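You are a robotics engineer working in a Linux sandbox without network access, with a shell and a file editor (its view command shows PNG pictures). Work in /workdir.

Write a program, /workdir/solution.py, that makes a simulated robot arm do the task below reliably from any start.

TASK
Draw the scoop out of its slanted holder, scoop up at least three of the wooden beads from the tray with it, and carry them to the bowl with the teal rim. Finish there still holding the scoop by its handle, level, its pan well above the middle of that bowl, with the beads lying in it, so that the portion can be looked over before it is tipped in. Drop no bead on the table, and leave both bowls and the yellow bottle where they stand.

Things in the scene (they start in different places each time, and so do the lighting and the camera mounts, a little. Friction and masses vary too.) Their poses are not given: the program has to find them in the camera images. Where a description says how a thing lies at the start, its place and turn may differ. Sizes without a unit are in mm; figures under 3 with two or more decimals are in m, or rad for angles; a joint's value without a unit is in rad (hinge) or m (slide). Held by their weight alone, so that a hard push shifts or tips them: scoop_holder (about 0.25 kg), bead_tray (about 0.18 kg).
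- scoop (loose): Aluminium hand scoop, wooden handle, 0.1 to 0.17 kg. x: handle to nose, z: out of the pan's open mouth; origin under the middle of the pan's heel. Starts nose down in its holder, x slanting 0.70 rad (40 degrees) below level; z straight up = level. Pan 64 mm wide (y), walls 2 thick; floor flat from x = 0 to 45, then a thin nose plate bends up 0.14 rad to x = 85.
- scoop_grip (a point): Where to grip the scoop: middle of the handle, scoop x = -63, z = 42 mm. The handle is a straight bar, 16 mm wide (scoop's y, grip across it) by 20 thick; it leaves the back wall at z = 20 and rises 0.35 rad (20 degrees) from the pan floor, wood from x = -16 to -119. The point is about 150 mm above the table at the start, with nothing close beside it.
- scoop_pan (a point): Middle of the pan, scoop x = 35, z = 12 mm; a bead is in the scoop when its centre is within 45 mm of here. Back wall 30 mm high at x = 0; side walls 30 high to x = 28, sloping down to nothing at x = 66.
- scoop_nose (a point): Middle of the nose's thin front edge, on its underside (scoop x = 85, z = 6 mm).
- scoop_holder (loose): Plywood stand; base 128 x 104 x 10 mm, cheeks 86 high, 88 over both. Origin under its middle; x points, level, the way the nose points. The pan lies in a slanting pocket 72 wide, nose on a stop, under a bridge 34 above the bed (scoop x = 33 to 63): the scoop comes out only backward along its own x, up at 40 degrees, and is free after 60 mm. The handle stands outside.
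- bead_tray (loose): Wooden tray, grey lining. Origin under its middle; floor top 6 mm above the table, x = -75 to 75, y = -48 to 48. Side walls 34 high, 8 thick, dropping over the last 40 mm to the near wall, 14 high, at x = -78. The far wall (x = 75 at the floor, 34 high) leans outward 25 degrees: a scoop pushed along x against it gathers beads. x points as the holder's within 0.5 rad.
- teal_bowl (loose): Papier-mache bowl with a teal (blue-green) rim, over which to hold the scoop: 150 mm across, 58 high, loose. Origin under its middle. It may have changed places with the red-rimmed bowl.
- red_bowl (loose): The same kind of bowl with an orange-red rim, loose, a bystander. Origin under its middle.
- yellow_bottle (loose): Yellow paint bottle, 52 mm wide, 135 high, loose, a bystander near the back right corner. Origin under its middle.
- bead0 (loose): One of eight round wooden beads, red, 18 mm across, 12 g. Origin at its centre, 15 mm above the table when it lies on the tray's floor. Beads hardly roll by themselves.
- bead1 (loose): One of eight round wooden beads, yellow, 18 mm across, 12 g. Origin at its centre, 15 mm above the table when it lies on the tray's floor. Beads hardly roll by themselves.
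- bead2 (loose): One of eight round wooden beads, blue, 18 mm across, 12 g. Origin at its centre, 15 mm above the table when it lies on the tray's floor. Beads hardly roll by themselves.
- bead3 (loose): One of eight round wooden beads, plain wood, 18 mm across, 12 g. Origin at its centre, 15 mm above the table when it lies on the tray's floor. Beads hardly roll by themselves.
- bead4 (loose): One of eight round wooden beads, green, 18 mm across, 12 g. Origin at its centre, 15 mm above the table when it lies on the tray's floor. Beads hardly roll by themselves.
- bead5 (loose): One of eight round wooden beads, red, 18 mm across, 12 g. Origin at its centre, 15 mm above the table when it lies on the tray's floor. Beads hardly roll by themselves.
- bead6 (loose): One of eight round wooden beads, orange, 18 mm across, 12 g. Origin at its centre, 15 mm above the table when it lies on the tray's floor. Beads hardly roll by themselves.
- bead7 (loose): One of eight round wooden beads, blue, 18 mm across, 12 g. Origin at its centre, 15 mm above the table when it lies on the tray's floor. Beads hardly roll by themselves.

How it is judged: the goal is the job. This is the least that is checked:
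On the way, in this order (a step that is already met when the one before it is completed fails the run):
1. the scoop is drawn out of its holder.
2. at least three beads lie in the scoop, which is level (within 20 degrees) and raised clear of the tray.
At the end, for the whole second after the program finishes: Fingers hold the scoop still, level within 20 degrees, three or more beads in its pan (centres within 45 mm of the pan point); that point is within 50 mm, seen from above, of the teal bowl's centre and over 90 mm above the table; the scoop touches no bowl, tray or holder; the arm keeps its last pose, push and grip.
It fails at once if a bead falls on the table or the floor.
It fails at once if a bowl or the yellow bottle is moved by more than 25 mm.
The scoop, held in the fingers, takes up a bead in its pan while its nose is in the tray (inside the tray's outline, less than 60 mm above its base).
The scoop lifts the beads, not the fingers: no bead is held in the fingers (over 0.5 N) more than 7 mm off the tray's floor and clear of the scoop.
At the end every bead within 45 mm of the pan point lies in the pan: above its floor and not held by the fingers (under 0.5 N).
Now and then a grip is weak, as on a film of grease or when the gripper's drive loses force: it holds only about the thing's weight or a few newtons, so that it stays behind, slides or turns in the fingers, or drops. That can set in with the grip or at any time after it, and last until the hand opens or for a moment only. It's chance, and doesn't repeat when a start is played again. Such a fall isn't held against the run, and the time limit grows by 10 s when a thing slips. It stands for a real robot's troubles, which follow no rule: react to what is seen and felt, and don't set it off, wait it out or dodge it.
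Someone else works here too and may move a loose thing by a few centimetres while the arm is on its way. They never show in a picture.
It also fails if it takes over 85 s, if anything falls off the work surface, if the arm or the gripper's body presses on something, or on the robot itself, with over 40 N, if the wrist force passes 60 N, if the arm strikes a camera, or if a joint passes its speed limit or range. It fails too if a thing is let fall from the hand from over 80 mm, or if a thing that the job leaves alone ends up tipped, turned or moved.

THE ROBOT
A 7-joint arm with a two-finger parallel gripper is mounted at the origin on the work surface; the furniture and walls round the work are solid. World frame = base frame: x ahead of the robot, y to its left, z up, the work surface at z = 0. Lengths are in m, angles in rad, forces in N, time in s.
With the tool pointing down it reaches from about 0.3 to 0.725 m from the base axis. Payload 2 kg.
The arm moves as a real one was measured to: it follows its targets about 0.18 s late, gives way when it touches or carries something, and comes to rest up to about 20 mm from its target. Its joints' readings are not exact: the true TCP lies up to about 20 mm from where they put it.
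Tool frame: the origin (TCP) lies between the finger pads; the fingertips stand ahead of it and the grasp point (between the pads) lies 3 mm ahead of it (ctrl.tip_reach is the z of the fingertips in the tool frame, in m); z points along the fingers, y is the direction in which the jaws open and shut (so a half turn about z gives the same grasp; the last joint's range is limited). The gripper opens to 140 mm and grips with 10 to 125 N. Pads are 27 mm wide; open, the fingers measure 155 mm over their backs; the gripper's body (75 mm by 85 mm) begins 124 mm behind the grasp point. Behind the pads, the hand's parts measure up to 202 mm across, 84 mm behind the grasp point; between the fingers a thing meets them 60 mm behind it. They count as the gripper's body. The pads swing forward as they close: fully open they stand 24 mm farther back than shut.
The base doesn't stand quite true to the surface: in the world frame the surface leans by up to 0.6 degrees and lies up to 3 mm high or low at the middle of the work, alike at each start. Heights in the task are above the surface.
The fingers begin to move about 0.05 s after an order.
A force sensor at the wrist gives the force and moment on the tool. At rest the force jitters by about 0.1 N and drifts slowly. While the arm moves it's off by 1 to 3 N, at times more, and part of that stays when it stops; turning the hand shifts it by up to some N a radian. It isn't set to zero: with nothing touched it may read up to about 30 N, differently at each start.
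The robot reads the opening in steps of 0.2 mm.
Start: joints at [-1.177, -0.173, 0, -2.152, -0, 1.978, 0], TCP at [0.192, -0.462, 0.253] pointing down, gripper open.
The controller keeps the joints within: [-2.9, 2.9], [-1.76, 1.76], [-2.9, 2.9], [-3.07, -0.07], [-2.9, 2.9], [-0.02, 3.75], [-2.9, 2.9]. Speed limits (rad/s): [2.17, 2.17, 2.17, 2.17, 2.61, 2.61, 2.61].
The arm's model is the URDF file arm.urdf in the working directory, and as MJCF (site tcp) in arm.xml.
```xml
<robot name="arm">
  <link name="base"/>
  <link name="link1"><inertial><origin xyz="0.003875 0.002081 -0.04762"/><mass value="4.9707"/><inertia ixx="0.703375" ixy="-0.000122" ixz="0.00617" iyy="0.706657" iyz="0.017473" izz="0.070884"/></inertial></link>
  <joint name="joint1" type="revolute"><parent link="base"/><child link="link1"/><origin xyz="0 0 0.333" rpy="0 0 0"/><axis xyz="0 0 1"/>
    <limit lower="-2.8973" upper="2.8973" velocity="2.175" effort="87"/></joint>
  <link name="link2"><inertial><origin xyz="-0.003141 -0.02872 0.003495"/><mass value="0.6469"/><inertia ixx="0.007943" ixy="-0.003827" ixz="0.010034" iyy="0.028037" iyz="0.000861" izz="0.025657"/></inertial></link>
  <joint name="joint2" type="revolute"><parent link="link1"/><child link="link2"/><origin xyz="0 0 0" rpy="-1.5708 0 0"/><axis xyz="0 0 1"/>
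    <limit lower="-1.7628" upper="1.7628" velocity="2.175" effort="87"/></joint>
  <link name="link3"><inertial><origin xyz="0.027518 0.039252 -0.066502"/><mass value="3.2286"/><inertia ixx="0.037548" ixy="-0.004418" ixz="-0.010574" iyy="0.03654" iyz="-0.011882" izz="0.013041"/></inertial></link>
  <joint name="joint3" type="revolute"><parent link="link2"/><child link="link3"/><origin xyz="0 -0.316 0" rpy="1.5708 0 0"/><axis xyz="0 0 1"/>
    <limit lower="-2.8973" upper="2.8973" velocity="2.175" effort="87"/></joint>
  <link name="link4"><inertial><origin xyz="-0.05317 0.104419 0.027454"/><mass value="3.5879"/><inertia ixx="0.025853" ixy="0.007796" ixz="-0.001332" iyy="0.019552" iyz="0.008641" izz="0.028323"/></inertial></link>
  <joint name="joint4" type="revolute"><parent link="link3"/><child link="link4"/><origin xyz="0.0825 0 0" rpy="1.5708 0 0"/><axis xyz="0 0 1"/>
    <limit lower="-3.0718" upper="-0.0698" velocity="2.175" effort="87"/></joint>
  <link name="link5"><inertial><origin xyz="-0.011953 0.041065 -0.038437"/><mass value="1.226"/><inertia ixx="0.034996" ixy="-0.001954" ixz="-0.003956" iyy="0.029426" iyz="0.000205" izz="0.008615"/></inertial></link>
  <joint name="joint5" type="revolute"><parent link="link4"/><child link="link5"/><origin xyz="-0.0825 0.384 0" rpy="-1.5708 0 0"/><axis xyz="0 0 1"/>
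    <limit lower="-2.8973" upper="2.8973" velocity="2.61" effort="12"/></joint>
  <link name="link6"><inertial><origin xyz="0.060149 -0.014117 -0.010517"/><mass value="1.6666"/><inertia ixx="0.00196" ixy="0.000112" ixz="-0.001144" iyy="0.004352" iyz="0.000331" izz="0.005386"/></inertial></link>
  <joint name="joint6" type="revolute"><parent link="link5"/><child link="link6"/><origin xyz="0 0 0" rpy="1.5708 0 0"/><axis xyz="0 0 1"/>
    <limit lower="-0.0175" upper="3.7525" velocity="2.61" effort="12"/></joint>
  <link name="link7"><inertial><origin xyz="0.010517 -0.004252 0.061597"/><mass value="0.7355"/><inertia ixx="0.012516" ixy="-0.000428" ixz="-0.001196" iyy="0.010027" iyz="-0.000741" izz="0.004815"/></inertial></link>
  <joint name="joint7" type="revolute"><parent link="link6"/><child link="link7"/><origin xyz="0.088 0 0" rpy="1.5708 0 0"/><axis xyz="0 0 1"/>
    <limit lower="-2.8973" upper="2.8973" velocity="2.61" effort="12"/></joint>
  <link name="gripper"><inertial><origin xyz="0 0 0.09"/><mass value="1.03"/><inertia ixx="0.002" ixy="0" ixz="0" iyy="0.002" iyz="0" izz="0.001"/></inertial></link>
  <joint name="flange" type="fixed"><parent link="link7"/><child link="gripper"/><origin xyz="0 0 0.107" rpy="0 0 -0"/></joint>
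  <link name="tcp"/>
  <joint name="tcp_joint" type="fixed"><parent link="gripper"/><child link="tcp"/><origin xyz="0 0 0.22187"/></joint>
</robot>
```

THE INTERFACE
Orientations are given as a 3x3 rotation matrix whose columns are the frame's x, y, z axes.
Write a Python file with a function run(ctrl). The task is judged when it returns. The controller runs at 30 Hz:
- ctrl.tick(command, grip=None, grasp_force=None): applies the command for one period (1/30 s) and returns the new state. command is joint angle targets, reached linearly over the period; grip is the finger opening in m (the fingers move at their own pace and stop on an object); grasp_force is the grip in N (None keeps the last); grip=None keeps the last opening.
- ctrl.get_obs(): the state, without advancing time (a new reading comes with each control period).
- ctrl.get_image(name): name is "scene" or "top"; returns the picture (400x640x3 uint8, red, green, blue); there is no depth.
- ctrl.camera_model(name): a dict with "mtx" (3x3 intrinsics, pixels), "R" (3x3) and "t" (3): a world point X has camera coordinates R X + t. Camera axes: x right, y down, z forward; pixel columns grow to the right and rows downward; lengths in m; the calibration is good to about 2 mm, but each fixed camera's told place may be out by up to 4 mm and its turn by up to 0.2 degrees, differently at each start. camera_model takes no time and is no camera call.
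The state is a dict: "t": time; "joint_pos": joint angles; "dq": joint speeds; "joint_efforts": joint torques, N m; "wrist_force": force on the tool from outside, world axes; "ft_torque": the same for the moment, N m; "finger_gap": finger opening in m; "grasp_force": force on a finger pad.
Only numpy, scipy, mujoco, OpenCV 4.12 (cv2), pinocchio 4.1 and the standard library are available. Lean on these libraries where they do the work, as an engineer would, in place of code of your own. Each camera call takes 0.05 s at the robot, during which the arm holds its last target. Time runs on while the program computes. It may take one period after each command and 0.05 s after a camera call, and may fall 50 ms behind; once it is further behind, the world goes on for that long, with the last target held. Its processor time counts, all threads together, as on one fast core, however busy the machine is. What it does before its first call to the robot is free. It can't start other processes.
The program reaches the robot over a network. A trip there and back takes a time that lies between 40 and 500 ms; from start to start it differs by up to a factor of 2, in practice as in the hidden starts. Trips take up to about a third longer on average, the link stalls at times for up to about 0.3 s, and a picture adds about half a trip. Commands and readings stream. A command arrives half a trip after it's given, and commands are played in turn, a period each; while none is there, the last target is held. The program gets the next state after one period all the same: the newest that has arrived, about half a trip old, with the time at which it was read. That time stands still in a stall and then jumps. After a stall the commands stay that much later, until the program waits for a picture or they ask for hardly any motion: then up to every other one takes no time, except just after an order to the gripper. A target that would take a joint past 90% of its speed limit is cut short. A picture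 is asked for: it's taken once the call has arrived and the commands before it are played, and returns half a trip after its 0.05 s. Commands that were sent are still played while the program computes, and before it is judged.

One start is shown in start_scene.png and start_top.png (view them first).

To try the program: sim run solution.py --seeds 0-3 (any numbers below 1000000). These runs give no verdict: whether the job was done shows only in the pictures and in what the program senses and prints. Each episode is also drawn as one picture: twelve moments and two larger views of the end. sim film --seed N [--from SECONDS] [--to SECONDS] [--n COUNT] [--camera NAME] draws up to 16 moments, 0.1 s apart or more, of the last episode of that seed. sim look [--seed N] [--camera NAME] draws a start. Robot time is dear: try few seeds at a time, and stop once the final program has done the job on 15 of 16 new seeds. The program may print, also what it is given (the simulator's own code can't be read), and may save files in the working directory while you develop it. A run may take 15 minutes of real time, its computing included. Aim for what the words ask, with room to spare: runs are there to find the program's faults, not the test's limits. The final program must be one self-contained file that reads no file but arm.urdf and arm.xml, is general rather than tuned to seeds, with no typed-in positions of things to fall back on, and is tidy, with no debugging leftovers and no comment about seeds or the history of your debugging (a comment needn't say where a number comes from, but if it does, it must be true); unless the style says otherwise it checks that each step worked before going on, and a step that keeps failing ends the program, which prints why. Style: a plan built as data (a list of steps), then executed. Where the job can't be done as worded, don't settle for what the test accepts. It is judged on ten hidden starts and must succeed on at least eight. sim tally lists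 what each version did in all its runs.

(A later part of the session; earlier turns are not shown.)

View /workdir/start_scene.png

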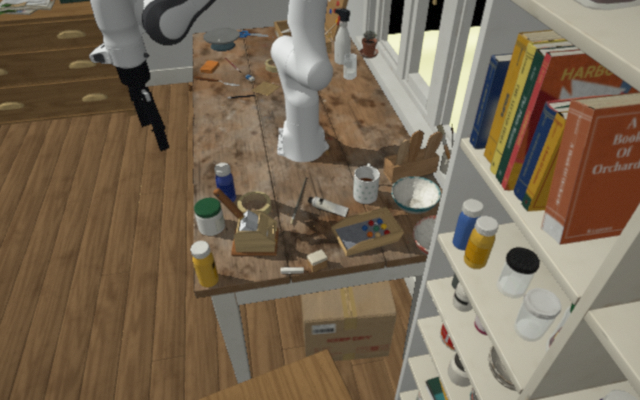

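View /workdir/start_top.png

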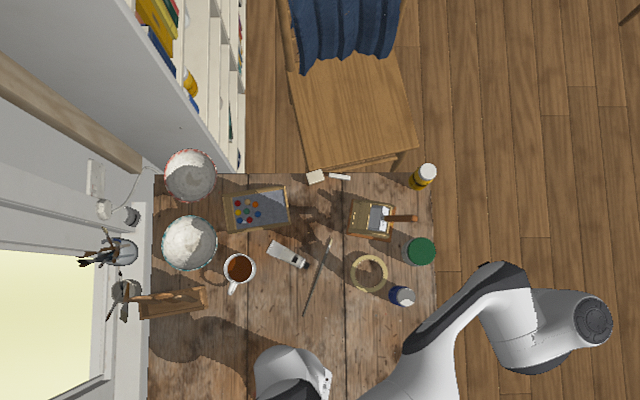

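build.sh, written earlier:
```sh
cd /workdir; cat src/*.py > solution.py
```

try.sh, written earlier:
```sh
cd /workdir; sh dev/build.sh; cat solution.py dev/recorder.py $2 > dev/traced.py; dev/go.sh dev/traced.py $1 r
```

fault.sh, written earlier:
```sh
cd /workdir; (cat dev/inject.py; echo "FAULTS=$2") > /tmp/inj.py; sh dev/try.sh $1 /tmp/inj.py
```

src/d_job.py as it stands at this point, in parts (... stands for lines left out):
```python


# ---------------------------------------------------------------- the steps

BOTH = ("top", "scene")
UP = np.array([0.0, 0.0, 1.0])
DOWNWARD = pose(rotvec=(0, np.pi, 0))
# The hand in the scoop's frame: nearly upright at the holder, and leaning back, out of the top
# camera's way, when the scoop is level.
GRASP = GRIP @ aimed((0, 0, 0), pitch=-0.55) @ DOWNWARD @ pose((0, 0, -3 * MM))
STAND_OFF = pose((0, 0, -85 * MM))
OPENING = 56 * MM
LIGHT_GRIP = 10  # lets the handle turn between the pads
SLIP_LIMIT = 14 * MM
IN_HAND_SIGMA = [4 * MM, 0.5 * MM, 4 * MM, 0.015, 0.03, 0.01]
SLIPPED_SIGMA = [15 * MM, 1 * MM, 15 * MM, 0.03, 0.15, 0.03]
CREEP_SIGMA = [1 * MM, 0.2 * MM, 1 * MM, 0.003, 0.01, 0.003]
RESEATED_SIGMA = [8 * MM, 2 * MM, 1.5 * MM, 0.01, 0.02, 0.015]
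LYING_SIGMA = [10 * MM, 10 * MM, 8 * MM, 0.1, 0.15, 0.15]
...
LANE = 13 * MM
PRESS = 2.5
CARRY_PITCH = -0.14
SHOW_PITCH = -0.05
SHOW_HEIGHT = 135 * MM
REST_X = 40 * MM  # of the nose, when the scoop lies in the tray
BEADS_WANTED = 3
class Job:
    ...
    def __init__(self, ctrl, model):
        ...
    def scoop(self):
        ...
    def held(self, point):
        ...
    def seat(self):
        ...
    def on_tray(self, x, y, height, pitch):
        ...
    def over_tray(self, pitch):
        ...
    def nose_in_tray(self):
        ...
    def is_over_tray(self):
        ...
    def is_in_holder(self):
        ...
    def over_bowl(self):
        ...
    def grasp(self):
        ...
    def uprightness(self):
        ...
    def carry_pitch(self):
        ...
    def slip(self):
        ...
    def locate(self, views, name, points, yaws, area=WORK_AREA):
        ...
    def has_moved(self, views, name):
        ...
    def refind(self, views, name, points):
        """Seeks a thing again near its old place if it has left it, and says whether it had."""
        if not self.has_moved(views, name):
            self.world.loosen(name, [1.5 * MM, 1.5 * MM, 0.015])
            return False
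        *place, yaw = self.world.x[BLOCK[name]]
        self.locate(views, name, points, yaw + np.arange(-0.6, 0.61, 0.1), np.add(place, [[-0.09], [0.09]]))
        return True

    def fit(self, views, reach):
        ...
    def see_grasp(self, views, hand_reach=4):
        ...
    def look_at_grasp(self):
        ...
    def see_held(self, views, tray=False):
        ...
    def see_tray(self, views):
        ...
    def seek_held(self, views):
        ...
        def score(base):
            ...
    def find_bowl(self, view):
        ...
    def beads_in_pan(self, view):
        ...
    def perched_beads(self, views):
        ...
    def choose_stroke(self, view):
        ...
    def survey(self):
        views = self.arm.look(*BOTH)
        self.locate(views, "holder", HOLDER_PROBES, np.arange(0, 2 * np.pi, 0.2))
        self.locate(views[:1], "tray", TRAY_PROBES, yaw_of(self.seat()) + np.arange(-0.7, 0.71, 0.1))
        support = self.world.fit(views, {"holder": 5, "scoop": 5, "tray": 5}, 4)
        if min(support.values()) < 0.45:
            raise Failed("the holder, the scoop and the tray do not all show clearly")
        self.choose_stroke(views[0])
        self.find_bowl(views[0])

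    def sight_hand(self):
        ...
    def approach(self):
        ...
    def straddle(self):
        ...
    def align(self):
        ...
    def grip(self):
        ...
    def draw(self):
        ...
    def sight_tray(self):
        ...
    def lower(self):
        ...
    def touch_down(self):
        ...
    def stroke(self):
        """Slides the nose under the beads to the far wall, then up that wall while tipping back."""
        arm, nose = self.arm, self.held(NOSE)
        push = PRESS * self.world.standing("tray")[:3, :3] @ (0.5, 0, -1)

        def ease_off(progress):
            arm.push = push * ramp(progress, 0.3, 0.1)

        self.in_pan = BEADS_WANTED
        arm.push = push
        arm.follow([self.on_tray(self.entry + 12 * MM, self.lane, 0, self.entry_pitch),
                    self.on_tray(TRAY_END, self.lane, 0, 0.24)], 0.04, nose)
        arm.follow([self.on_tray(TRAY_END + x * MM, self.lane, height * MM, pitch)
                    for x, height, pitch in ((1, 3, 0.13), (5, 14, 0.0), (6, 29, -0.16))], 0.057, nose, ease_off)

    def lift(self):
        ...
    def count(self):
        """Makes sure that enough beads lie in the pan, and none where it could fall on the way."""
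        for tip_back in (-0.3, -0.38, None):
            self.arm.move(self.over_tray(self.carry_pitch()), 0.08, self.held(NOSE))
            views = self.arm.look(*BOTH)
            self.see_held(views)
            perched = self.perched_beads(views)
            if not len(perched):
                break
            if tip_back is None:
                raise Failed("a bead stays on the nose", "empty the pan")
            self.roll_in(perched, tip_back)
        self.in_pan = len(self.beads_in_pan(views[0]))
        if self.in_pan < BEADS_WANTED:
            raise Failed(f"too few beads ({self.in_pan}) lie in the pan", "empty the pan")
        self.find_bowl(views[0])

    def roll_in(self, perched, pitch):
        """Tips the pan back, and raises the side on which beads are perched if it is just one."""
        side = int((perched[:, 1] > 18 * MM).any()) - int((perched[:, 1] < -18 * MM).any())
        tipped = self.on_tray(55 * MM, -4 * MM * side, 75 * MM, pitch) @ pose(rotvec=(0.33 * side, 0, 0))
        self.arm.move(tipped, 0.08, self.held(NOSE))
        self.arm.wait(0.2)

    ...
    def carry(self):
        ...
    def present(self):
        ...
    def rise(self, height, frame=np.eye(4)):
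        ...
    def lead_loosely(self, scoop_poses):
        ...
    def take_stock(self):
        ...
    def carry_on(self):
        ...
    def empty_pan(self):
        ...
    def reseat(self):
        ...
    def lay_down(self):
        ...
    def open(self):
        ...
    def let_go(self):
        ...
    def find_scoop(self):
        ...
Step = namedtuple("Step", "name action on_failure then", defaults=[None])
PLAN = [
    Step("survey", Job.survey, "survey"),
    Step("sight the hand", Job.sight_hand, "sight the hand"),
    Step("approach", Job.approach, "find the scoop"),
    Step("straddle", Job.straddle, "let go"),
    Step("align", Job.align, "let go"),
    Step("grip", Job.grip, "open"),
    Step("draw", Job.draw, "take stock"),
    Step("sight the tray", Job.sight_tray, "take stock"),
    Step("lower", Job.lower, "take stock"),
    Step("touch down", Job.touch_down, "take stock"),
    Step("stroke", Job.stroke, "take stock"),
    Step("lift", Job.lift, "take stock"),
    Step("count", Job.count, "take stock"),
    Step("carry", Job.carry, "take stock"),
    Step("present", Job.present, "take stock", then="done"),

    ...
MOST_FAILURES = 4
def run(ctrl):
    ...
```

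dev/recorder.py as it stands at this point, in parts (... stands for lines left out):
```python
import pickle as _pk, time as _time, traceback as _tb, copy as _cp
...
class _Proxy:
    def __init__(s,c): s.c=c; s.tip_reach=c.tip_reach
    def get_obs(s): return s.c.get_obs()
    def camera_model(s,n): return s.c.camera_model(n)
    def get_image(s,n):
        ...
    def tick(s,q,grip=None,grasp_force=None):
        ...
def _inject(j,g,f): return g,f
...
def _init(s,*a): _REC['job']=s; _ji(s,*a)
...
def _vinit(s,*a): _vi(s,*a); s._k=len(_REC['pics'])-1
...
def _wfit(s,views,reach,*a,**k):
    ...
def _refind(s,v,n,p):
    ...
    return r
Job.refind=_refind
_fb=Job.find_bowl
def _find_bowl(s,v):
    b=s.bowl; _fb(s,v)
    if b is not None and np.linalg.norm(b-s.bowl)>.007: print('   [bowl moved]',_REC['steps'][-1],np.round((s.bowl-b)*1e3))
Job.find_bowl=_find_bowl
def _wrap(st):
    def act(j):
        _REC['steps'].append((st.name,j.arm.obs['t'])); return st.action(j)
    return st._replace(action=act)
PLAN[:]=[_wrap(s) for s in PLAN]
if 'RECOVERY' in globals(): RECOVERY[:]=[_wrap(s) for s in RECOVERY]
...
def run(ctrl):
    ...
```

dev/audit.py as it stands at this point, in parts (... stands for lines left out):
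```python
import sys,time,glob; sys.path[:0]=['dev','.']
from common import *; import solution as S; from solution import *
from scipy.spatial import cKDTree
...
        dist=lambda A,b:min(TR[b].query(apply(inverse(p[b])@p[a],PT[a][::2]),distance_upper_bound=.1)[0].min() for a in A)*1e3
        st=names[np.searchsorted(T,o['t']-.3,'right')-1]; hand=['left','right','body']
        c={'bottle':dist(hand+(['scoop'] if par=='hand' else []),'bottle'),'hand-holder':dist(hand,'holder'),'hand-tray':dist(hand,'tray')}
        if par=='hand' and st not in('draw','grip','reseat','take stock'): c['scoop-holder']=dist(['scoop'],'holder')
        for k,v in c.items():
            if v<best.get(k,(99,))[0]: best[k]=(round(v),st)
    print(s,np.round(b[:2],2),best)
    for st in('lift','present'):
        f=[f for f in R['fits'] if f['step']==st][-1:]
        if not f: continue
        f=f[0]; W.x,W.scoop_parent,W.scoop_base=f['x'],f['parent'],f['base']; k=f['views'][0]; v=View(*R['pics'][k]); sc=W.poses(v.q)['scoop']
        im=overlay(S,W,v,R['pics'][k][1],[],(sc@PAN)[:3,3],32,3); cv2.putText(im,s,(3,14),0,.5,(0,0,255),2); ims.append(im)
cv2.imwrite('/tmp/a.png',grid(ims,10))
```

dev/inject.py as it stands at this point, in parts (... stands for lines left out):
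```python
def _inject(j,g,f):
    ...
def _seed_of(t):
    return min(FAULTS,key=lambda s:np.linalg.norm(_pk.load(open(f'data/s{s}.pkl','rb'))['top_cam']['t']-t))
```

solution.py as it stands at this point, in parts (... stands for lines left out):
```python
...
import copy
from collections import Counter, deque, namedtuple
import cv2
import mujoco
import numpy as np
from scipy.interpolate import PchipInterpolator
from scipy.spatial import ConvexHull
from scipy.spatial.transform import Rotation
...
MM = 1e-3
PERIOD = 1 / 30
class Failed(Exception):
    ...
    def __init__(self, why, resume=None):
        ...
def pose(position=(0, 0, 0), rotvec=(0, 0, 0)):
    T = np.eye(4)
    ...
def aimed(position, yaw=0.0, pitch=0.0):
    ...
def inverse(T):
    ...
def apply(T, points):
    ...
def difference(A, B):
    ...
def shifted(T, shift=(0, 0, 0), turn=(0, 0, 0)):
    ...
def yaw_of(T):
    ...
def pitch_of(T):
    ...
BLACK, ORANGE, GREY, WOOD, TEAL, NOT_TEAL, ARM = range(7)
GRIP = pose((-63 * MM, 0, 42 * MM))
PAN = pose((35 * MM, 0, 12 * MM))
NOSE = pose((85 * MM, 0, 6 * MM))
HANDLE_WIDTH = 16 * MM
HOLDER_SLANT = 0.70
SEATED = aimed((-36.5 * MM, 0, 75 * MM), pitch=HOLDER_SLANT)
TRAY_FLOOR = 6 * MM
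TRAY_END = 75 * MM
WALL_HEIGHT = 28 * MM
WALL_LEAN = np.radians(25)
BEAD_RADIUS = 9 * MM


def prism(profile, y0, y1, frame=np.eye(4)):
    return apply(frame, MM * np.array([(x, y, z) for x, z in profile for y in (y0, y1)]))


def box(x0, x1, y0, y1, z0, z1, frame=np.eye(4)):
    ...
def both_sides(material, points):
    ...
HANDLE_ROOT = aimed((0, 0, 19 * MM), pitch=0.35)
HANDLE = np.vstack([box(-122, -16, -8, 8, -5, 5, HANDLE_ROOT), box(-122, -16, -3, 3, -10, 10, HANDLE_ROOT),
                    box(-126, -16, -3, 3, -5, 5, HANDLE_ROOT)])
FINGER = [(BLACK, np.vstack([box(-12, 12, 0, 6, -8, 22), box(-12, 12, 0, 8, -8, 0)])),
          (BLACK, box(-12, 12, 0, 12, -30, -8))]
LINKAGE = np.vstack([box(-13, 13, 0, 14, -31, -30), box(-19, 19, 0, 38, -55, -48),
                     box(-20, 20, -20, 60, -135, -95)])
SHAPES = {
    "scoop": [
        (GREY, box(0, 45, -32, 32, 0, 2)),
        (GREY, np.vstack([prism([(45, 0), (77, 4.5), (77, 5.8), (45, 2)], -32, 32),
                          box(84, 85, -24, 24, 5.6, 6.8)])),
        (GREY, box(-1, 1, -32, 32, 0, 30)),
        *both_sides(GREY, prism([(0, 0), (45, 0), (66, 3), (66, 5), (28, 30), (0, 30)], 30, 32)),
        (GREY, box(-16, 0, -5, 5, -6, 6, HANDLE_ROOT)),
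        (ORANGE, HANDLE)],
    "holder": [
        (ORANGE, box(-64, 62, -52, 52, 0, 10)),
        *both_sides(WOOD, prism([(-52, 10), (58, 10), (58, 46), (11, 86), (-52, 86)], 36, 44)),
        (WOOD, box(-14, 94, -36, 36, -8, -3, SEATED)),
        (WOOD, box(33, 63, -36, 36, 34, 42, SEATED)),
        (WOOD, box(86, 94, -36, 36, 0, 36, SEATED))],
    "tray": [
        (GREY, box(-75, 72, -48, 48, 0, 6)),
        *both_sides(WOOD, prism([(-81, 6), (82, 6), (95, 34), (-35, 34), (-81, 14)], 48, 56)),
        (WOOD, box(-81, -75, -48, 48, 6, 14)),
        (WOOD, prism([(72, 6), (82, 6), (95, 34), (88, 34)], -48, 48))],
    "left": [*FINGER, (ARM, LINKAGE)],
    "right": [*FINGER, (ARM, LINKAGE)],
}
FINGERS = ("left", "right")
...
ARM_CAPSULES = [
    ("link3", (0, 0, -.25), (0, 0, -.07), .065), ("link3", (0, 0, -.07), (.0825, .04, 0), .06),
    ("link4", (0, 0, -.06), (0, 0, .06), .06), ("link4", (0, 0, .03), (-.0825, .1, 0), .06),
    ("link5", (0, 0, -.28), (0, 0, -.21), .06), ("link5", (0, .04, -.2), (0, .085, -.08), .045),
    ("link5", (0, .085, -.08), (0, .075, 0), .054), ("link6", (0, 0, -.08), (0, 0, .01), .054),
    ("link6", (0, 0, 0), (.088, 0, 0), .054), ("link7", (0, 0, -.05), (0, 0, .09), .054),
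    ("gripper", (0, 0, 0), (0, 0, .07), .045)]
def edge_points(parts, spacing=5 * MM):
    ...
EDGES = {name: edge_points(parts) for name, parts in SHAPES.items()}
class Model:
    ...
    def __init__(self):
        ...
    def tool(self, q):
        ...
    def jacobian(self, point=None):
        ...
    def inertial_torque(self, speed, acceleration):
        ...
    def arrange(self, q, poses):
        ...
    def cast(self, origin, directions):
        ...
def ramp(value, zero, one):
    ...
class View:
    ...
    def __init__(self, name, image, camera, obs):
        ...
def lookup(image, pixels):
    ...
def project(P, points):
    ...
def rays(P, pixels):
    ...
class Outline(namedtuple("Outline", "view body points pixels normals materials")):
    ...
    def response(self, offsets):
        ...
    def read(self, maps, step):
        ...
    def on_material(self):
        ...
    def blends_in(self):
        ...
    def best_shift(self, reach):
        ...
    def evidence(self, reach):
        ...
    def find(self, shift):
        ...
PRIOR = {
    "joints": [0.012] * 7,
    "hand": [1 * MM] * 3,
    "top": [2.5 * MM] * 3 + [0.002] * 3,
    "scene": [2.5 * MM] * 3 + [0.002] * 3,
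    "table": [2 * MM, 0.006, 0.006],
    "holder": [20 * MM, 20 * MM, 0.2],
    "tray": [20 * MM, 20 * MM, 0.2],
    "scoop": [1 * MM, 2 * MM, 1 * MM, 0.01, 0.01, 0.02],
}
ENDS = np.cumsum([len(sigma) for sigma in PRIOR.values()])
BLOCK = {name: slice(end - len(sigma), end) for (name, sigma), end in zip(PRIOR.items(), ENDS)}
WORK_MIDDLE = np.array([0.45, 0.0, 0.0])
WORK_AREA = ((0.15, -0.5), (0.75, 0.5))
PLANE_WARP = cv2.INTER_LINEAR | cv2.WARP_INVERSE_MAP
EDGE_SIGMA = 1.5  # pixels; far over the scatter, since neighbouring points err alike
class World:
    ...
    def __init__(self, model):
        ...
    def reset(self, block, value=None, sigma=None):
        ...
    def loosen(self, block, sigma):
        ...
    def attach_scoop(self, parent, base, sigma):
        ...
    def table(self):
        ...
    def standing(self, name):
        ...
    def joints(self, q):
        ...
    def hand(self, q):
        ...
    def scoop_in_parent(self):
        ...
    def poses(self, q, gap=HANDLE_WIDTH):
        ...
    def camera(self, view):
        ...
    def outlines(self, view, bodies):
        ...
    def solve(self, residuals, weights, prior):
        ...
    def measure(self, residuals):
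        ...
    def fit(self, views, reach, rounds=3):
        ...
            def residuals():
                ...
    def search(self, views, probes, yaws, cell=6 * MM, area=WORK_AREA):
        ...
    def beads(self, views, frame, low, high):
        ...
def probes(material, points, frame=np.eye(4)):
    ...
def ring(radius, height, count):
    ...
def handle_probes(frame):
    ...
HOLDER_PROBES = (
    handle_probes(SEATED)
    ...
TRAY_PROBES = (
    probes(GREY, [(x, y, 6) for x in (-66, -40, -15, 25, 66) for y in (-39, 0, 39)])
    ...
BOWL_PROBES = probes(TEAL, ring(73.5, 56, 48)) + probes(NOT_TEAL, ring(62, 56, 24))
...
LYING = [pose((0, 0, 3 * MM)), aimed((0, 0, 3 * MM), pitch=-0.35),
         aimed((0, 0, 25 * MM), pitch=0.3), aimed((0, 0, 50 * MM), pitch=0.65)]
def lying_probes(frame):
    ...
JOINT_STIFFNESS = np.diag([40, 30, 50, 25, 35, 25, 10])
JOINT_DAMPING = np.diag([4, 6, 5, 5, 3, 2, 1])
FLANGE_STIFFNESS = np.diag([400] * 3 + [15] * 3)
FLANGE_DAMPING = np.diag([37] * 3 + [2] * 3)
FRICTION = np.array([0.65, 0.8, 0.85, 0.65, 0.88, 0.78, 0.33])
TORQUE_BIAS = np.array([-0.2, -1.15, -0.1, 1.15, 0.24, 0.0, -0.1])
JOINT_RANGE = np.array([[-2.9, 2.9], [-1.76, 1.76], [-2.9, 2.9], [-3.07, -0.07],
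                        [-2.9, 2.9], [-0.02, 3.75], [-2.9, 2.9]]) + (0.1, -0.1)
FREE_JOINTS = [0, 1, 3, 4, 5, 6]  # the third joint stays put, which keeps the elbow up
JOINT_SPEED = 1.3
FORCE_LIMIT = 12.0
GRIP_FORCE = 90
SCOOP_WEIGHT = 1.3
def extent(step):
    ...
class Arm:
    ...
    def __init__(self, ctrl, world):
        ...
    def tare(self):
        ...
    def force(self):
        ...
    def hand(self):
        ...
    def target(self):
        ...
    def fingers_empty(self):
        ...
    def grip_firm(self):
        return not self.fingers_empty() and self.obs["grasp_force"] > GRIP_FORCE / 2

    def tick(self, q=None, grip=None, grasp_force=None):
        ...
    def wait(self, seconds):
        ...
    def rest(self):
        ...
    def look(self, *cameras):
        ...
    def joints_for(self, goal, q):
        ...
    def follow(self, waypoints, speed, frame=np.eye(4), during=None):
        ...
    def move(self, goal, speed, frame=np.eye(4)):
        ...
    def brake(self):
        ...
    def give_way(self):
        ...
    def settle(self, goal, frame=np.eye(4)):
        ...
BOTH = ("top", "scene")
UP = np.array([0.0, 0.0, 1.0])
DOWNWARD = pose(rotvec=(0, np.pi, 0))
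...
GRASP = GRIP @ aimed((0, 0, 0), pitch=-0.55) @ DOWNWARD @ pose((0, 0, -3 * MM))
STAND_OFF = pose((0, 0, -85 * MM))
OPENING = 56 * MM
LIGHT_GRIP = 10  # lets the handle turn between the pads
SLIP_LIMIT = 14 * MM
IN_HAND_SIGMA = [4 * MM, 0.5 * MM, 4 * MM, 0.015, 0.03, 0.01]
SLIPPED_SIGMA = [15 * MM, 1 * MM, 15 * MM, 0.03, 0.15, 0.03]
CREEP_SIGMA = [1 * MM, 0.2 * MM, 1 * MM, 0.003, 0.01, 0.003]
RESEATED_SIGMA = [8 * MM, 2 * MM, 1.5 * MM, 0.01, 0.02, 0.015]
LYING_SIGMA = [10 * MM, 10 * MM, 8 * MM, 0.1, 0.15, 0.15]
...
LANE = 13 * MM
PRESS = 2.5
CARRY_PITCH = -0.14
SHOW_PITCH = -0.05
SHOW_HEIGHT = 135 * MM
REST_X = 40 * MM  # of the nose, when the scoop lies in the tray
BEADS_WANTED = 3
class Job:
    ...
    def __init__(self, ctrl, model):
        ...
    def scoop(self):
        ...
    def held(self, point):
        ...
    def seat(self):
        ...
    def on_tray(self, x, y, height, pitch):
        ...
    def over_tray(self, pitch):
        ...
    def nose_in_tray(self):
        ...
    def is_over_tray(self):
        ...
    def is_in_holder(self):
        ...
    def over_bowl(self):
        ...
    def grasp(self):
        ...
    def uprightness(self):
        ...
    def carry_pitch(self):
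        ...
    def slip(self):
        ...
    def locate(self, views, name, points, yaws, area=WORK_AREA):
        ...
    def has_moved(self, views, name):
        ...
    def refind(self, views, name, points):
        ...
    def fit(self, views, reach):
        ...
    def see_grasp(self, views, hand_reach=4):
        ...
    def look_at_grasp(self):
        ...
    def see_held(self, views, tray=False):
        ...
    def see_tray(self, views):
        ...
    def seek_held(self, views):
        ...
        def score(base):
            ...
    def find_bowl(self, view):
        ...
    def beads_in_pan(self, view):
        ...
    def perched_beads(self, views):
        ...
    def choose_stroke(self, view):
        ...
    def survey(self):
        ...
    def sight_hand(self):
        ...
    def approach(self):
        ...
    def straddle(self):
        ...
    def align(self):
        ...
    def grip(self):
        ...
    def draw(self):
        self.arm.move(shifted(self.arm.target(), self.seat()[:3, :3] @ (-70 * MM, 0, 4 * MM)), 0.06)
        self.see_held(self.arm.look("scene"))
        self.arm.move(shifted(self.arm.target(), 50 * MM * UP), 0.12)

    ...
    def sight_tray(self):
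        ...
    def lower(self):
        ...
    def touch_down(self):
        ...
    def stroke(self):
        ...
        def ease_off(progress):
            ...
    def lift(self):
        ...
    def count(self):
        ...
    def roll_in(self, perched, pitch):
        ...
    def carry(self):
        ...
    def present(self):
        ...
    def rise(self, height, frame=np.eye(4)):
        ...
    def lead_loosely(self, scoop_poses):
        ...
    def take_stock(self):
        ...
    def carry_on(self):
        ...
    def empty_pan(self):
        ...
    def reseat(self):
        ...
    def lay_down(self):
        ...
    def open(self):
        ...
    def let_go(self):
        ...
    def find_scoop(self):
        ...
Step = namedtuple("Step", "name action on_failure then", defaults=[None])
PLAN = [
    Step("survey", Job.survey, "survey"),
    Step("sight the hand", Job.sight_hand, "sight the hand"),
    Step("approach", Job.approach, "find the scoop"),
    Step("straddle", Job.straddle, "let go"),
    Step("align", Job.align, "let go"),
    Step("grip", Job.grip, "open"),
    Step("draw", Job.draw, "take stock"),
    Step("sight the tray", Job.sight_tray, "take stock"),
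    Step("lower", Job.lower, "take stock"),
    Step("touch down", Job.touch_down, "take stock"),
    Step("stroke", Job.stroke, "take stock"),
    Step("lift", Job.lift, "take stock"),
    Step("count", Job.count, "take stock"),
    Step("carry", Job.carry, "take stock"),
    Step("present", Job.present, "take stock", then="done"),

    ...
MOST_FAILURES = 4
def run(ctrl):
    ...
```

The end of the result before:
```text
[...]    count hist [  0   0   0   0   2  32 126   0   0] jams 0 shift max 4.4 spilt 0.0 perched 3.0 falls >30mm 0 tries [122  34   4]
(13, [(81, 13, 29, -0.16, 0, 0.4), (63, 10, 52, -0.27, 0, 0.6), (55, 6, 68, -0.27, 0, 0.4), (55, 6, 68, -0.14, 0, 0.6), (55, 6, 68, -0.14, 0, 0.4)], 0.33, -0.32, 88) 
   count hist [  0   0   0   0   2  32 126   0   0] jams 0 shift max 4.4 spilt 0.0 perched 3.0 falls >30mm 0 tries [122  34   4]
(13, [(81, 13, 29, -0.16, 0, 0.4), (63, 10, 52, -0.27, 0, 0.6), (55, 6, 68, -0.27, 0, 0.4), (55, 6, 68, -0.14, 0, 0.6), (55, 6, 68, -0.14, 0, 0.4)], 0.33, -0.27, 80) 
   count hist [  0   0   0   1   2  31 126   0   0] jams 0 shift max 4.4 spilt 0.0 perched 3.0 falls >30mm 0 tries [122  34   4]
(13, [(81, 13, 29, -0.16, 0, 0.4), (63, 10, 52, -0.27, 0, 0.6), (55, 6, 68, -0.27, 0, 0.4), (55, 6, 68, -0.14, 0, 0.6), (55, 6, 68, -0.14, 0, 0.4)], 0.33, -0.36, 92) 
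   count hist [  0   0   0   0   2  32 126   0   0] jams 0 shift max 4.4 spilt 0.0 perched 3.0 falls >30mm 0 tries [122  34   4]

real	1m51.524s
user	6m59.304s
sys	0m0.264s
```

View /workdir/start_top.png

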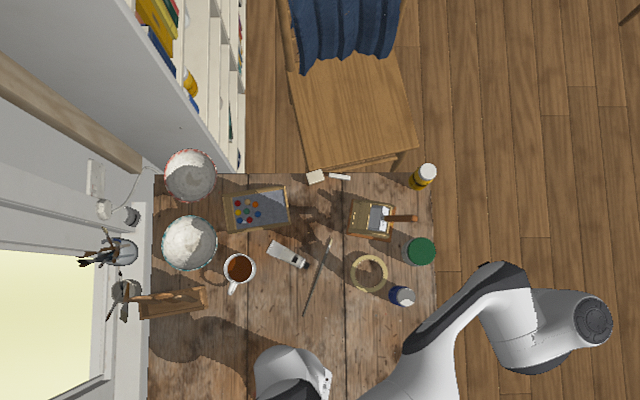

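```bash
cd /workdir && python - <<'E'
p='src/d_job.py'; s=open(p).read()
s=s.replace('for tip_back in (-0.3, -0.38, None):','for tries_left in (2, 1, 0):').replace('if tip_back is None:','if not tries_left:').replace('self.roll_in(perched, tip_back)','self.roll_in(perched)').replace('def roll_in(self, perched, pitch):','def roll_in(self, perched):').replace('75 * MM, pitch) @ pose(rotvec=(0.33','86 * MM, -0.3) @ pose(rotvec=(0.33')
open(p,'w').write(s)
p='dev/t4.py'; s=open(p).read().replace('.075,-.38','.086,-.3'); open(p,'w').write(s)
p='dev/recorder.py'; s=open(p).read().replace('def _wrap(st)','''_ri=Job.roll_in
def _roll_in(s,p): print('   [roll in]',round(s.arm.obs['t'],1),np.round(p*1e3).tolist()); _ri(s,p)
Job.roll_in=_roll_in
def _wrap(st)'''); open(p,'w').write(s)
p='dev/audit.py'; s=open(p).read().replace("('lift','present')","('count','present')"); open(p,'w').write(s)
E
sh dev/build.sh; export OPENBLAS_NUM_THREADS=1; python dev/t4.py | cut -c1-38 | paste - - - ; sh dev/try.sh 7,12,19
```

```text
0 lift [120.  16.] roll [108.  24.] ca	1 lift [40. 16.] roll [47. 24.] carry 	2 lift [49. 16.] roll [39. 24.] carry 
3 lift [69. 16.] roll [54. 24.] carry 	4 lift [70. 16.] roll [75. 24.] carry 	5 lift [54. 16.] roll [39. 24.] carry 
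6 lift [84. 16.] roll [53. 24.] carry 	7 lift [67. 16.] roll [51. 24.] carry 	8 lift [38. 16.] roll [38. 24.] carry 
9 lift [71. 16.] roll [57. 24.] carry 	10 lift [94. 16.] roll [94. 24.] carry	11 lift [67. 16.] roll [52. 24.] carry
12 lift [51. 16.] roll [48. 24.] carry	13 lift [41. 16.] roll [38. 24.] carry	14 lift [57. 16.] roll [40. 24.] carry
15 lift [61. 16.] roll [45. 24.] carry	16 lift [62. 16.] roll [67. 24.] carry	17 lift [42. 16.] roll [38. 24.] carry
18 lift [61. 16.] roll [47. 24.] carry	19 lift [47. 16.] roll [41. 24.] carry	20 lift [65. 16.] roll [52. 24.] carry
21 lift [42. 16.] roll [44. 24.] carry	22 lift [70. 16.] roll [62. 24.] carry	23 lift [64. 16.] roll [48. 24.] carry
seed 7: ran (32.86 s, 1.88 s of it while the program computed)
  peaks (forces smoothed over 0.04 s; joint_speed as a share of its limit): {'wrist_N': 4.33, 'joint_speed': 0.32}
  printed:
    The scoop holds 6 beads over the teal bowl.
    data/r_1799220913.580.pkl
seed 12: ran (48.93 s, 2.82 s of it while the program computed)
  peaks (forces smoothed over 0.04 s; joint_speed as a share of its limit): {'wrist_N': 4.39, 'joint_speed': 0.3}
  printed:
    At 11.1 s the step 'grip' failed: the fingers have not closed firmly on the handle.
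    At 14.2 s the step 'draw' failed: the grip gave way.
       [roll in] 39.3 [[69.0, 32.0]]
    The scoop holds 6 beads over the teal bowl.
    data/r_1799220940.353.pkl
seed 19: ran (38.75 s, 1.77 s of it while the program computed)
  peaks (forces smoothed over 0.04 s; joint_speed as a share of its limit): {'wrist_N': 4.43, 'joint_speed': 0.31}
  printed:
       [roll in] 29.6 [[68.0, 32.0]]
    The scoop holds 6 beads over the teal bowl.
    data/r_1799220922.192.pkl
seed 7 drawn, picture: /workdir/pics/film_54_7.png
seed 12 drawn, picture: /workdir/pics/film_54_12.png
seed 19 drawn, picture: /workdir/pics/film_54_19.png
3 run
```

```bash
cd /workdir && export OPENBLAS_NUM_THREADS=1; python - <<'E'
import pickle,numpy as np
R=pickle.load(open('data/r_12.pkl','rb'))
print([(n,round(t,1)) for n,t in R['steps']])
for q,o,*_ in R['log']:
    if 9.8<o['t']<19 and int(round(o['t']*30))%3==0: print(round(o['t'],2),round(o['finger_gap']*1e3,1),round(o['grasp_force'],1),end=' | ')
E
python dev/audit.py 7 12 19
```

View /workdir/pics/film_54_12.png

```text
[('survey', 0.0), ('sight the hand', 1.1), ('approach', 4.8), ('straddle', 7.2), ('align', 8.6), ('grip', 9.4), ('open', 11.1), ('align', 11.8), ('grip', 12.5), ('draw', 13.9), ('take stock', 14.2), ('reseat', 15.4), ('open', 16.6), ('align', 17.2), ('grip', 18.0), ('draw', 19.4), ('sight the tray', 22.4), ('lower', 25.5), ('touch down', 27.6), ('stroke', 31.7), ('lift', 36.3), ('count', 37.4), ('carry', 43.4), ('present', 46.0)]
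9.81 55.9 0.0 | 10.39 14.5 60.2 | 10.49 13.8 87.5 | 10.59 14.3 65.2 | 10.71 14.9 41.1 | 10.81 14.9 40.9 | 11.0 14.9 40.9 | 11.1 14.9 40.9 | 11.39 14.9 40.9 | 11.49 14.9 40.9 | 11.6 19.9 0.0 | 11.79 46.0 0.0 | 11.89 55.9 0.0 | 12.7 55.9 0.0 | 12.79 55.9 0.0 | 12.89 55.9 0.0 | 13.01 55.9 0.0 | 13.1 48.4 0.0 | 13.21 37.2 0.0 | 13.31 25.1 0.0 | 13.41 20.3 0.0 | 13.51 15.8 8.2 | 13.59 14.5 62.8 | 13.71 13.8 87.5 | 14.0 15.1 32.0 | 14.1 15.6 20.2 | 16.5 15.6 19.9 | 16.8 15.6 19.9 | 16.9 15.6 19.9 | 16.99 15.6 19.9 | 17.09 19.4 0.0 | 17.2 33.9 0.0 | 17.31 49.0 0.0 | 17.41 55.9 0.0 | 18.2 55.9 0.0 | 18.29 55.9 0.0 | 18.6 38.4 0.0 | 18.71 25.1 0.0 | 18.79 21.6 0.0 | 18.91 16.8 2.5 | 7 [ 0.52 -0.35] {'hand-holder': (45, 'grip'), 'bottle': (85, 'draw'), 'scoop-holder': (38, 'sight the tray'), 'hand-tray': (11, 'stroke')}
12 [ 0.53 -0.34] {'hand-holder': (43, 'lift'), 'bottle': (75, 'draw'), 'scoop-holder': (37, 'sight the tray'), 'hand-tray': (10, 'lift')}
19 [ 0.52 -0.35] {'hand-holder': (40, 'sight the tray'), 'bottle': (88, 'draw'), 'scoop-holder': (38, 'sight the tray'), 'hand-tray': (9, 'lift')}
```

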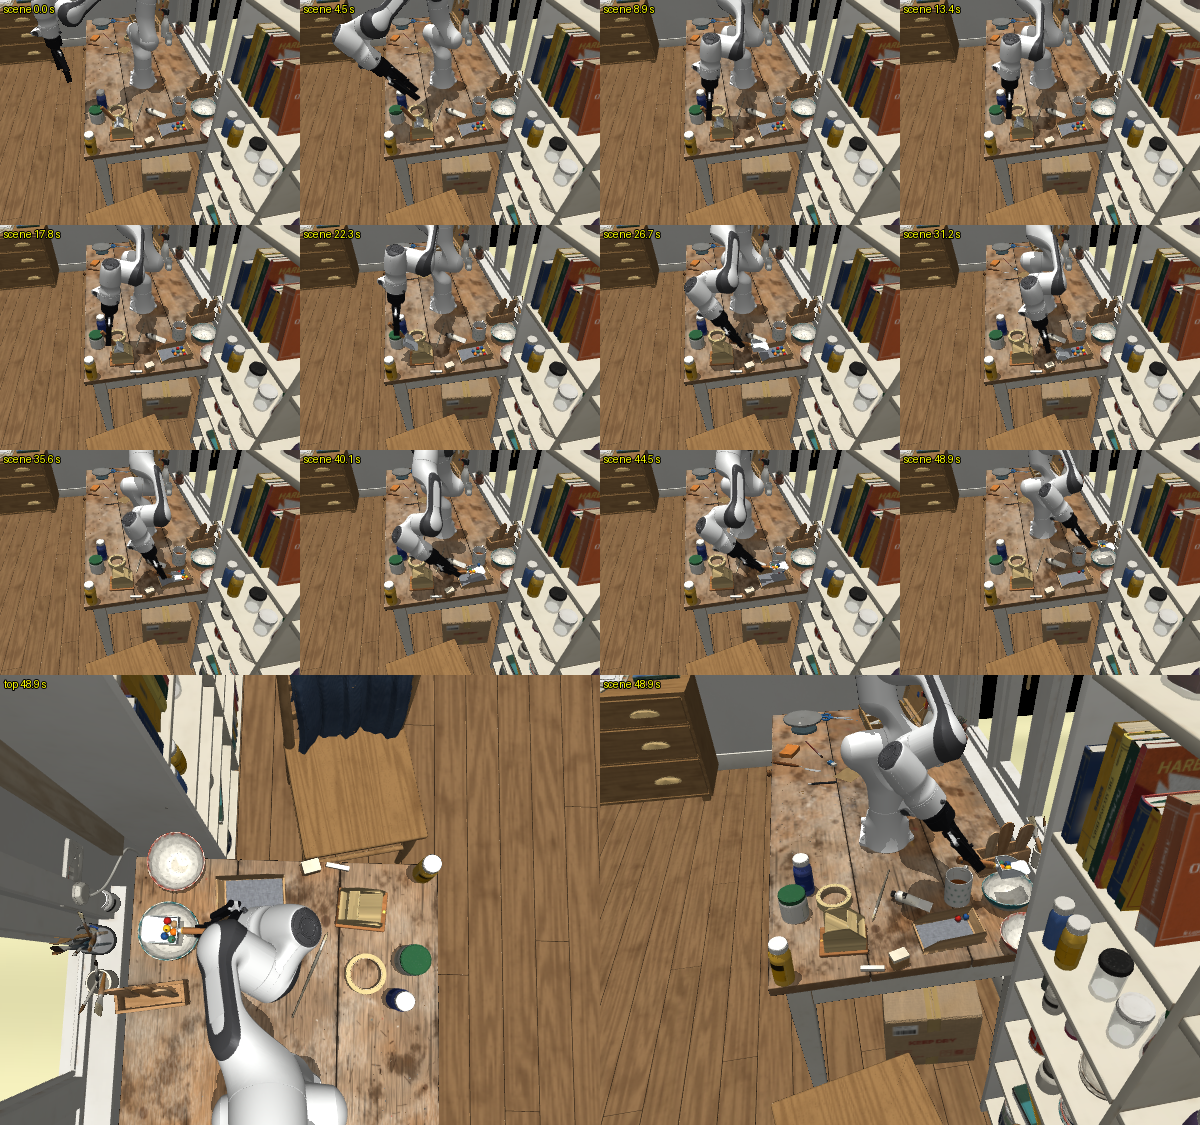

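```bash
cd /workdir && python - <<'E'
import pickle,numpy as np,glob
for f in sorted(glob.glob('data/r_*.pkl')):
    R=pickle.load(open(f,'rb'))
    g=np.array([(l[1]['t'],l[1]['grasp_force'],l[1]['finger_gap']) for l in R['log'] if l[4]=='hand'])
    if len(g): print(f,len(g),np.round(np.percentile(g[:,1],[0,1,5,50,100]),1),np.round(np.percentile(g[:,2]*1e3,[0,50,100]),1))
E
```

View /tmp/a.png

```text
data/r_0.pkl 593 [87.5 87.5 87.5 87.6 88. ] [13.8 13.8 13.8]
data/r_1.pkl 535 [87.5 87.5 87.5 87.6 88.1] [13.6 13.6 13.6]
data/r_11.pkl 1203 [ 2.2  2.8 87.5 87.9 89.6] [13.8 13.8 16. ]
data/r_12.pkl 658 [19.9 19.9 87.5 87.6 88. ] [13.6 13.8 15.6]
data/r_13.pkl 544 [87.4 87.5 87.5 87.5 88. ] [14. 14. 14.]
data/r_14.pkl 1022 [ 0.  87.5 87.5 88.  96.3] [12.7 12.7 16.4]
data/r_15.pkl 542 [87.5 87.5 87.5 89.2 89.8] [13.4 13.4 14. ]
data/r_16.pkl 545 [87.5 87.5 87.5 87.6 90.8] [13.6 13.8 13.8]
data/r_17.pkl 545 [87.5 87.5 87.5 87.5 88.1] [13.8 13.8 13.8]
data/r_19.pkl 621 [87.4 87.5 87.5 87.6 88. ] [14. 14. 14.]
data/r_2.pkl 579 [87.5 87.5 87.5 87.8 90.7] [13.8 13.8 13.8]
data/r_20.pkl 553 [87.5 87.5 87.5 87.5 88.2] [13.8 13.8 13.8]
data/r_22.pkl 550 [87.5 87.5 87.5 87.6 90.3] [13.6 13.6 13.6]
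data/r_3.pkl 595 [87.4 87.5 87.5 87.6 88.1] [13.8 13.8 13.8]
data/r_4.pkl 592 [87.4 87.4 87.4 87.5 88. ] [14. 14. 14.]
data/r_5.pkl 581 [87.4 87.4 87.4 87.6 90.6] [14. 14. 14.]
data/r_6.pkl 947 [ 2.1  2.2  4.  87.5 90.3] [13.6 13.6 16. ]
data/r_7.pkl 534 [87.5 87.5 87.5 87.5 88. ] [13.8 13.8 13.8]
data/r_8.pkl 972 [ 2.8  2.9  3.  87.5 88.2] [13.4 13.8 16. ]
data/r_9.pkl 197 [ 0.   0.   0.  87.6 88.1] [ 0.  13.6 16.2]
```

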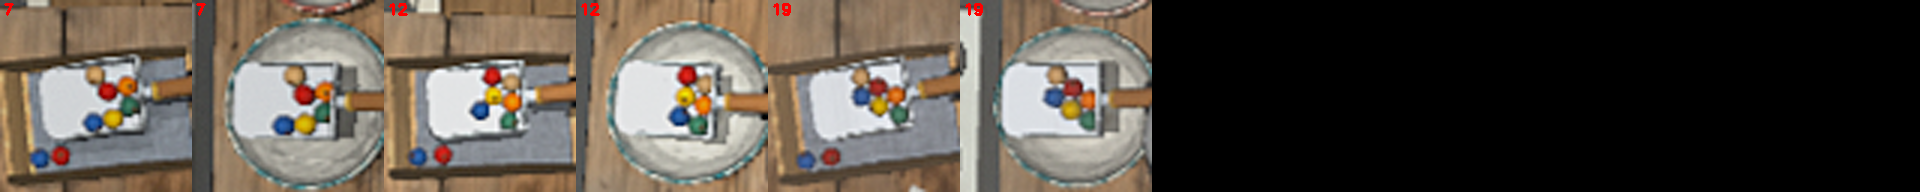

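```bash
cd /workdir && python - <<'E'
import re
p='src/c_arm.py'; s=open(p).read().replace('> GRIP_FORCE / 2','> 0.85 * GRIP_FORCE'); open(p,'w').write(s)
p='src/a_geometry.py'; s=open(p).read().replace('WALL_HEIGHT = 28 * MM\nWALL_LEAN = np.radians(25)\n',''); open(p,'w').write(s)
E
sh dev/build.sh
python - <<'E'
import ast,re
src=open('/workdir/solution.py').read(); t=ast.parse(src)
names=set()
for n in ast.walk(t):
    if isinstance(n,(ast.FunctionDef,ast.ClassDef)): names.add(n.name)
    if isinstance(n,ast.Name) and isinstance(n.ctx,ast.Store): names.add(n.id)
    if isinstance(n,ast.Attribute) and isinstance(n.ctx,ast.Store): names.add(n.attr)
    if isinstance(n,ast.alias): names.add((n.asname or n.name))
print([n for n in names if len(re.findall(r'\b'+n+r'\b',src))<2])
print([(i+1,len(l)) for i,l in enumerate(src.split('\n')) if len(l)>110], len(src.split('\n')))
E
cat > dev/mover.py <<'E'

# shifts the program's belief at the start of a step, which acts like the thing being moved the other way
_MOVES={3:{'approach':('holder',(.03,-.025,.2)),'lower':('tray',(-.03,.02,-.15)),'carry':('bowl',(.035,-.02,0))},
        13:{'sight the hand':('holder',(-.035,.03,-.2)),'approach':('holder',(-.02,.035,0.)),'sight the tray':('tray',(.035,-.025,.2)),'carry':('bowl',(-.03,-.03,0))}}
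_todo={}
def _w2(st):
    def act(j):
        if st.name=='survey':
            t=j.arm.ctrl.camera_model('top')['t']
            _todo.update(_MOVES[min(_MOVES,key=lambda s:np.linalg.norm(_pk.load(open(f'data/s{s}.pkl','rb'))['top_cam']['t']-t))])
        if st.name in _todo:
            n,d=_todo.pop(st.name); print('   [shift]',st.name,n,d)
            if n=='bowl': j.bowl=j.bowl+d
            else: j.world.x[BLOCK[n]]+=d
        return st.action(j)
    return st._replace(action=act)
PLAN[:]=[_w2(s) for s in PLAN]
E
export OPENBLAS_NUM_THREADS=1; sh dev/try.sh 3,13 dev/mover.py; python dev/audit.py 3 13
```

```text
['run', 'disableflags']
[(305, 118), (432, 116), (490, 116), (507, 115), (692, 115), (924, 118), (1003, 113), (1009, 114), (1050, 113), (1171, 111), (1182, 124), (1206, 112), (1214, 111)] 1279
seed 3: ran (46.61 s, 2.99 s of it while the program computed)
  peaks (forces smoothed over 0.04 s; joint_speed as a share of its limit): {'wrist_N': 3.91, 'joint_speed': 0.36}
  printed:
       [shift] approach holder (0.03, -0.025, 0.2)
       [refind] ('approach', 4.8833) holder [ -20.   29. -300.]
       [shift] lower tray (-0.03, 0.02, -0.15)
       [refind] ('lower', 17.5417) tray [ 43. -20. 300.]
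    At 20.2 s the step 'lower' failed: the tray has moved.
       [shift] carry bowl (0.035, -0.02, 0)
       [bowl moved] ('present', 41.6167) [-34.  20.   0.]
    The scoop holds 6 beads over the teal bowl.
    data/r_1799221119.903.pkl
seed 13: ran (35.55 s, 2.02 s of it while the program computed)
  peaks (forces smoothed over 0.04 s; joint_speed as a share of its limit): {'wrist_N': 4.08, 'joint_speed': 0.3}
  printed:
       [shift] sight the hand holder (-0.035, 0.03, -0.2)
       [refind] ('sight the hand', 0.8) holder [ 29. -27. 200.]
       [shift] approach holder (-0.02, 0.035, 0.0)
       [refind] ('approach', 4.5417) holder [ 22. -27. 100.]
       [shift] sight the tray tray (0.035, -0.025, 0.2)
       [refind] ('sight the tray', 13.2083) tray [ -34.   22. -200.]
       [shift] carry bowl (-0.03, -0.03, 0)
       [bowl moved] ('present', 31.075) [32. 30. -0.]
    The scoop holds 4 beads over the teal bowl.
    data/r_1799221097.064.pkl
seed 3 drawn, picture: /workdir/pics/film_56_3.png
seed 13 drawn, picture: /workdir/pics/film_56_13.png
2 run
3 [ 0.52 -0.35] {'bottle': (48, 'draw'), 'hand-holder': (45, 'grip'), 'scoop-holder': (36, 'sight the tray'), 'hand-tray': (15, 'lift')}
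13 [ 0.52 -0.34] {'bottle': (53, 'draw'), 'hand-holder': (28, 'sight the tray'), 'scoop-holder': (33, 'sight the tray'), 'hand-tray': (11, 'lift')}
```

```bash
cd /workdir && sed -i 's/(-70 \* MM, 0, 4 \* MM)/(-66 * MM, 0, 4 * MM)/' src/d_job.py && sh dev/build.sh && awk 'length>110{print FNR": "$0}' solution.py
```

```text
305:         return self.on_material() * ramp(self.read(self.view.level, -1.5) - self.read(self.view.level, 2.5), 0.9, 0.5)
432:             k = (deep == own) & (inner == own) & (outer == far) & (outer != own) & (outer != ARM) & (telling < WOOD)
490:             support.update({body: agrees[owner == body].sum() / counts[owner == body].sum() for body in set(owner)})
507:                     score += cv2.warpPerspective(view.match[material], H, size, flags=PLANE_WARP) / share[material]
692:                 joints.append(self.joints_for(shifted(A, s * step[:3], s * step[3:]) @ inverse(frame), joints[-1]))
924:         beads = self.world.beads([view], self.on_tray(0, 0, BEAD_RADIUS, 0), (-67 * MM, -40 * MM), (69 * MM, 40 * MM))
1003:         self.arm.move(aimed(nose[:3, 3], min(yaw_of(nose), np.pi / 2), self.carry_pitch()), 0.2, self.held(NOSE))
1009:         self.arm.move(self.on_tray(self.entry, 0.5 * self.lane, 45 * MM, self.entry_pitch), 0.15, self.held(NOSE))
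1050:                     for x, height, pitch in ((1, 3, 0.13), (5, 14, 0.0), (6, 29, -0.16))], 0.057, nose, ease_off)
1171:                 path = [shifted(here, max(0, 0.105 - here[2, 3]) * UP), self.on_tray(x, 0, 0.09, pitch), *path]
1182:         path += [self.on_tray(max(x, REST_X), y, height * MM, p) for height, p in ((0, 0.15), (5, 0)) if p < pitch or not p]
1206:         score, place = self.world.search(views, HOLDER_PROBES, yaw_of(self.seat()) + np.arange(-0.6, 0.61, 0.1))
1214:             _, (x, y, yaw) = self.world.search(views, lying_probes(rest), np.arange(0, 2 * np.pi, 0.2), 7 * MM)
```

```bash
cd /workdir && python - <<'E'
def sub(p,pairs):
    s=open(p).read()
    for a,b in pairs:
        assert s.count(a)==1,a
        s=s.replace(a,b)
    open(p,'w').write(s)
sub('src/b_vision.py',[
("        return self.on_material() * ramp(self.read(self.view.level, -1.5) - self.read(self.view.level, 2.5), 0.9, 0.5)",
 "        contrast = self.read(self.view.level, -1.5) - self.read(self.view.level, 2.5)\n        return self.on_material() * ramp(contrast, 0.9, 0.5)"),
("            k = (deep == own) & (inner == own) & (outer == far) & (outer != own) & (outer != ARM) & (telling < WOOD)",
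 "            k = (deep == own) & (inner == own) & (outer == far) & (outer != own)\n            k &= (outer != ARM) & (telling < WOOD)"),
("            support.update({body: agrees[owner == body].sum() / counts[owner == body].sum() for body in set(owner)})",
 "            for body in set(owner):\n                support[body] = agrees[owner == body].sum() / counts[owner == body].sum()"),
("                    score += cv2.warpPerspective(view.match[material], H, size, flags=PLANE_WARP) / share[material]",
 "                    match = cv2.warpPerspective(view.match[material], H, size, flags=PLANE_WARP)\n                    score += match / share[material]")])
sub('src/c_arm.py',[
("                joints.append(self.joints_for(shifted(A, s * step[:3], s * step[3:]) @ inverse(frame), joints[-1]))",
 "                hand = shifted(A, s * step[:3], s * step[3:]) @ inverse(frame)\n                joints.append(self.joints_for(hand, joints[-1]))")])
sub('src/d_job.py',[
("        beads = self.world.beads([view], self.on_tray(0, 0, BEAD_RADIUS, 0), (-67 * MM, -40 * MM), (69 * MM, 40 * MM))",
 "        frame = self.on_tray(0, 0, BEAD_RADIUS, 0)\n        beads = self.world.beads([view], frame, (-67 * MM, -40 * MM), (69 * MM, 40 * MM))"),
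("        self.arm.move(aimed(nose[:3, 3], min(yaw_of(nose), np.pi / 2), self.carry_pitch()), 0.2, self.held(NOSE))",
 "        heading = min(yaw_of(nose), np.pi / 2)\n        self.arm.move(aimed(nose[:3, 3], heading, self.carry_pitch()), 0.2, self.held(NOSE))"),
("        self.arm.move(self.on_tray(self.entry, 0.5 * self.lane, 45 * MM, self.entry_pitch), 0.15, self.held(NOSE))",
 "        above = self.on_tray(self.entry, 0.5 * self.lane, 45 * MM, self.entry_pitch)\n        self.arm.move(above, 0.15, self.held(NOSE))"),
("""        arm.follow([self.on_tray(TRAY_END + x * MM, self.lane, height * MM, pitch)
                    for x, height, pitch in ((1, 3, 0.13), (5, 14, 0.0), (6, 29, -0.16))], 0.057, nose, ease_off)""",
 """        climb = [self.on_tray(TRAY_END + x * MM, self.lane, height * MM, pitch)
                 for x, height, pitch in ((1, 3, 0.13), (5, 14, 0.0), (6, 29, -0.16))]
        arm.follow(climb, 0.057, nose, ease_off)"""),
("                path = [shifted(here, max(0, 0.105 - here[2, 3]) * UP), self.on_tray(x, 0, 0.09, pitch), *path]",
 "                raised = shifted(here, max(0, 0.105 - here[2, 3]) * UP)\n                path = [raised, self.on_tray(x, 0, 0.09, pitch), *path]"),
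("        path += [self.on_tray(max(x, REST_X), y, height * MM, p) for height, p in ((0, 0.15), (5, 0)) if p < pitch or not p]",
 "        if pitch > 0.15:\n            path.append(self.on_tray(max(x, REST_X), y, 0, 0.15))\n        path.append(self.on_tray(max(x, REST_X), y, 5 * MM, 0))"),
("        score, place = self.world.search(views, HOLDER_PROBES, yaw_of(self.seat()) + np.arange(-0.6, 0.61, 0.1))",
 "        score, place = self.world.search(views, HOLDER_PROBES, yaw_of(self.seat()) + NEARBY_TURNS)"),
("yaw + np.arange(-0.6, 0.61, 0.1), np.add","yaw + NEARBY_TURNS, np.add"),
("lying_probes(rest), np.arange(0, 2 * np.pi, 0.2), 7","lying_probes(rest), ALL_TURNS, 7"),
("HOLDER_PROBES, np.arange(0, 2 * np.pi, 0.2))","HOLDER_PROBES, ALL_TURNS)"),
("DOWNWARD = pose","ALL_TURNS = np.arange(0, 2 * np.pi, 0.2)\nNEARBY_TURNS = np.arange(-0.6, 0.61, 0.1)\nDOWNWARD = pose"),
])
E
sh dev/build.sh; export OPENBLAS_NUM_THREADS=1; sh dev/fault.sh 17,21 "{17:('count',0.3,.0159,99,False),21:('carry',1.0,.0159,0.25,False)}"
```

```text
seed 17: ran (54.93 s, 2.92 s of it while the program computed)
  peaks (forces smoothed over 0.04 s; joint_speed as a share of its limit): {'wrist_N': 3.79, 'joint_speed': 0.33}
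  printed:
    FAULT ('count', 0.3, 0.0159, 99, False)
    fault at 25.7
    At 26.2 s the step 'count' failed: the grip gave way.
    The scoop holds 5 beads over the teal bowl.
    data/r_1799221293.950.pkl
seed 21: ran (68.81 s, 3.3 s of it while the program computed)
  peaks (forces smoothed over 0.04 s; joint_speed as a share of its limit): {'wrist_N': 8.74, 'joint_speed': 0.31}
  printed:
    FAULT ('carry', 1.0, 0.0159, 0.25, False)
    fault at 31.6
    At 32.2 s the step 'carry' failed: the grip gave way.
       [refind] ('sight the tray', 46.4167) tray [-6. 22.  0.]
    The scoop holds 5 beads over the teal bowl.
    data/r_1799221334.616.pkl
seed 17 drawn, picture: /workdir/pics/film_58_17.png
seed 21 drawn, picture: /workdir/pics/film_58_21.png
2 run
```

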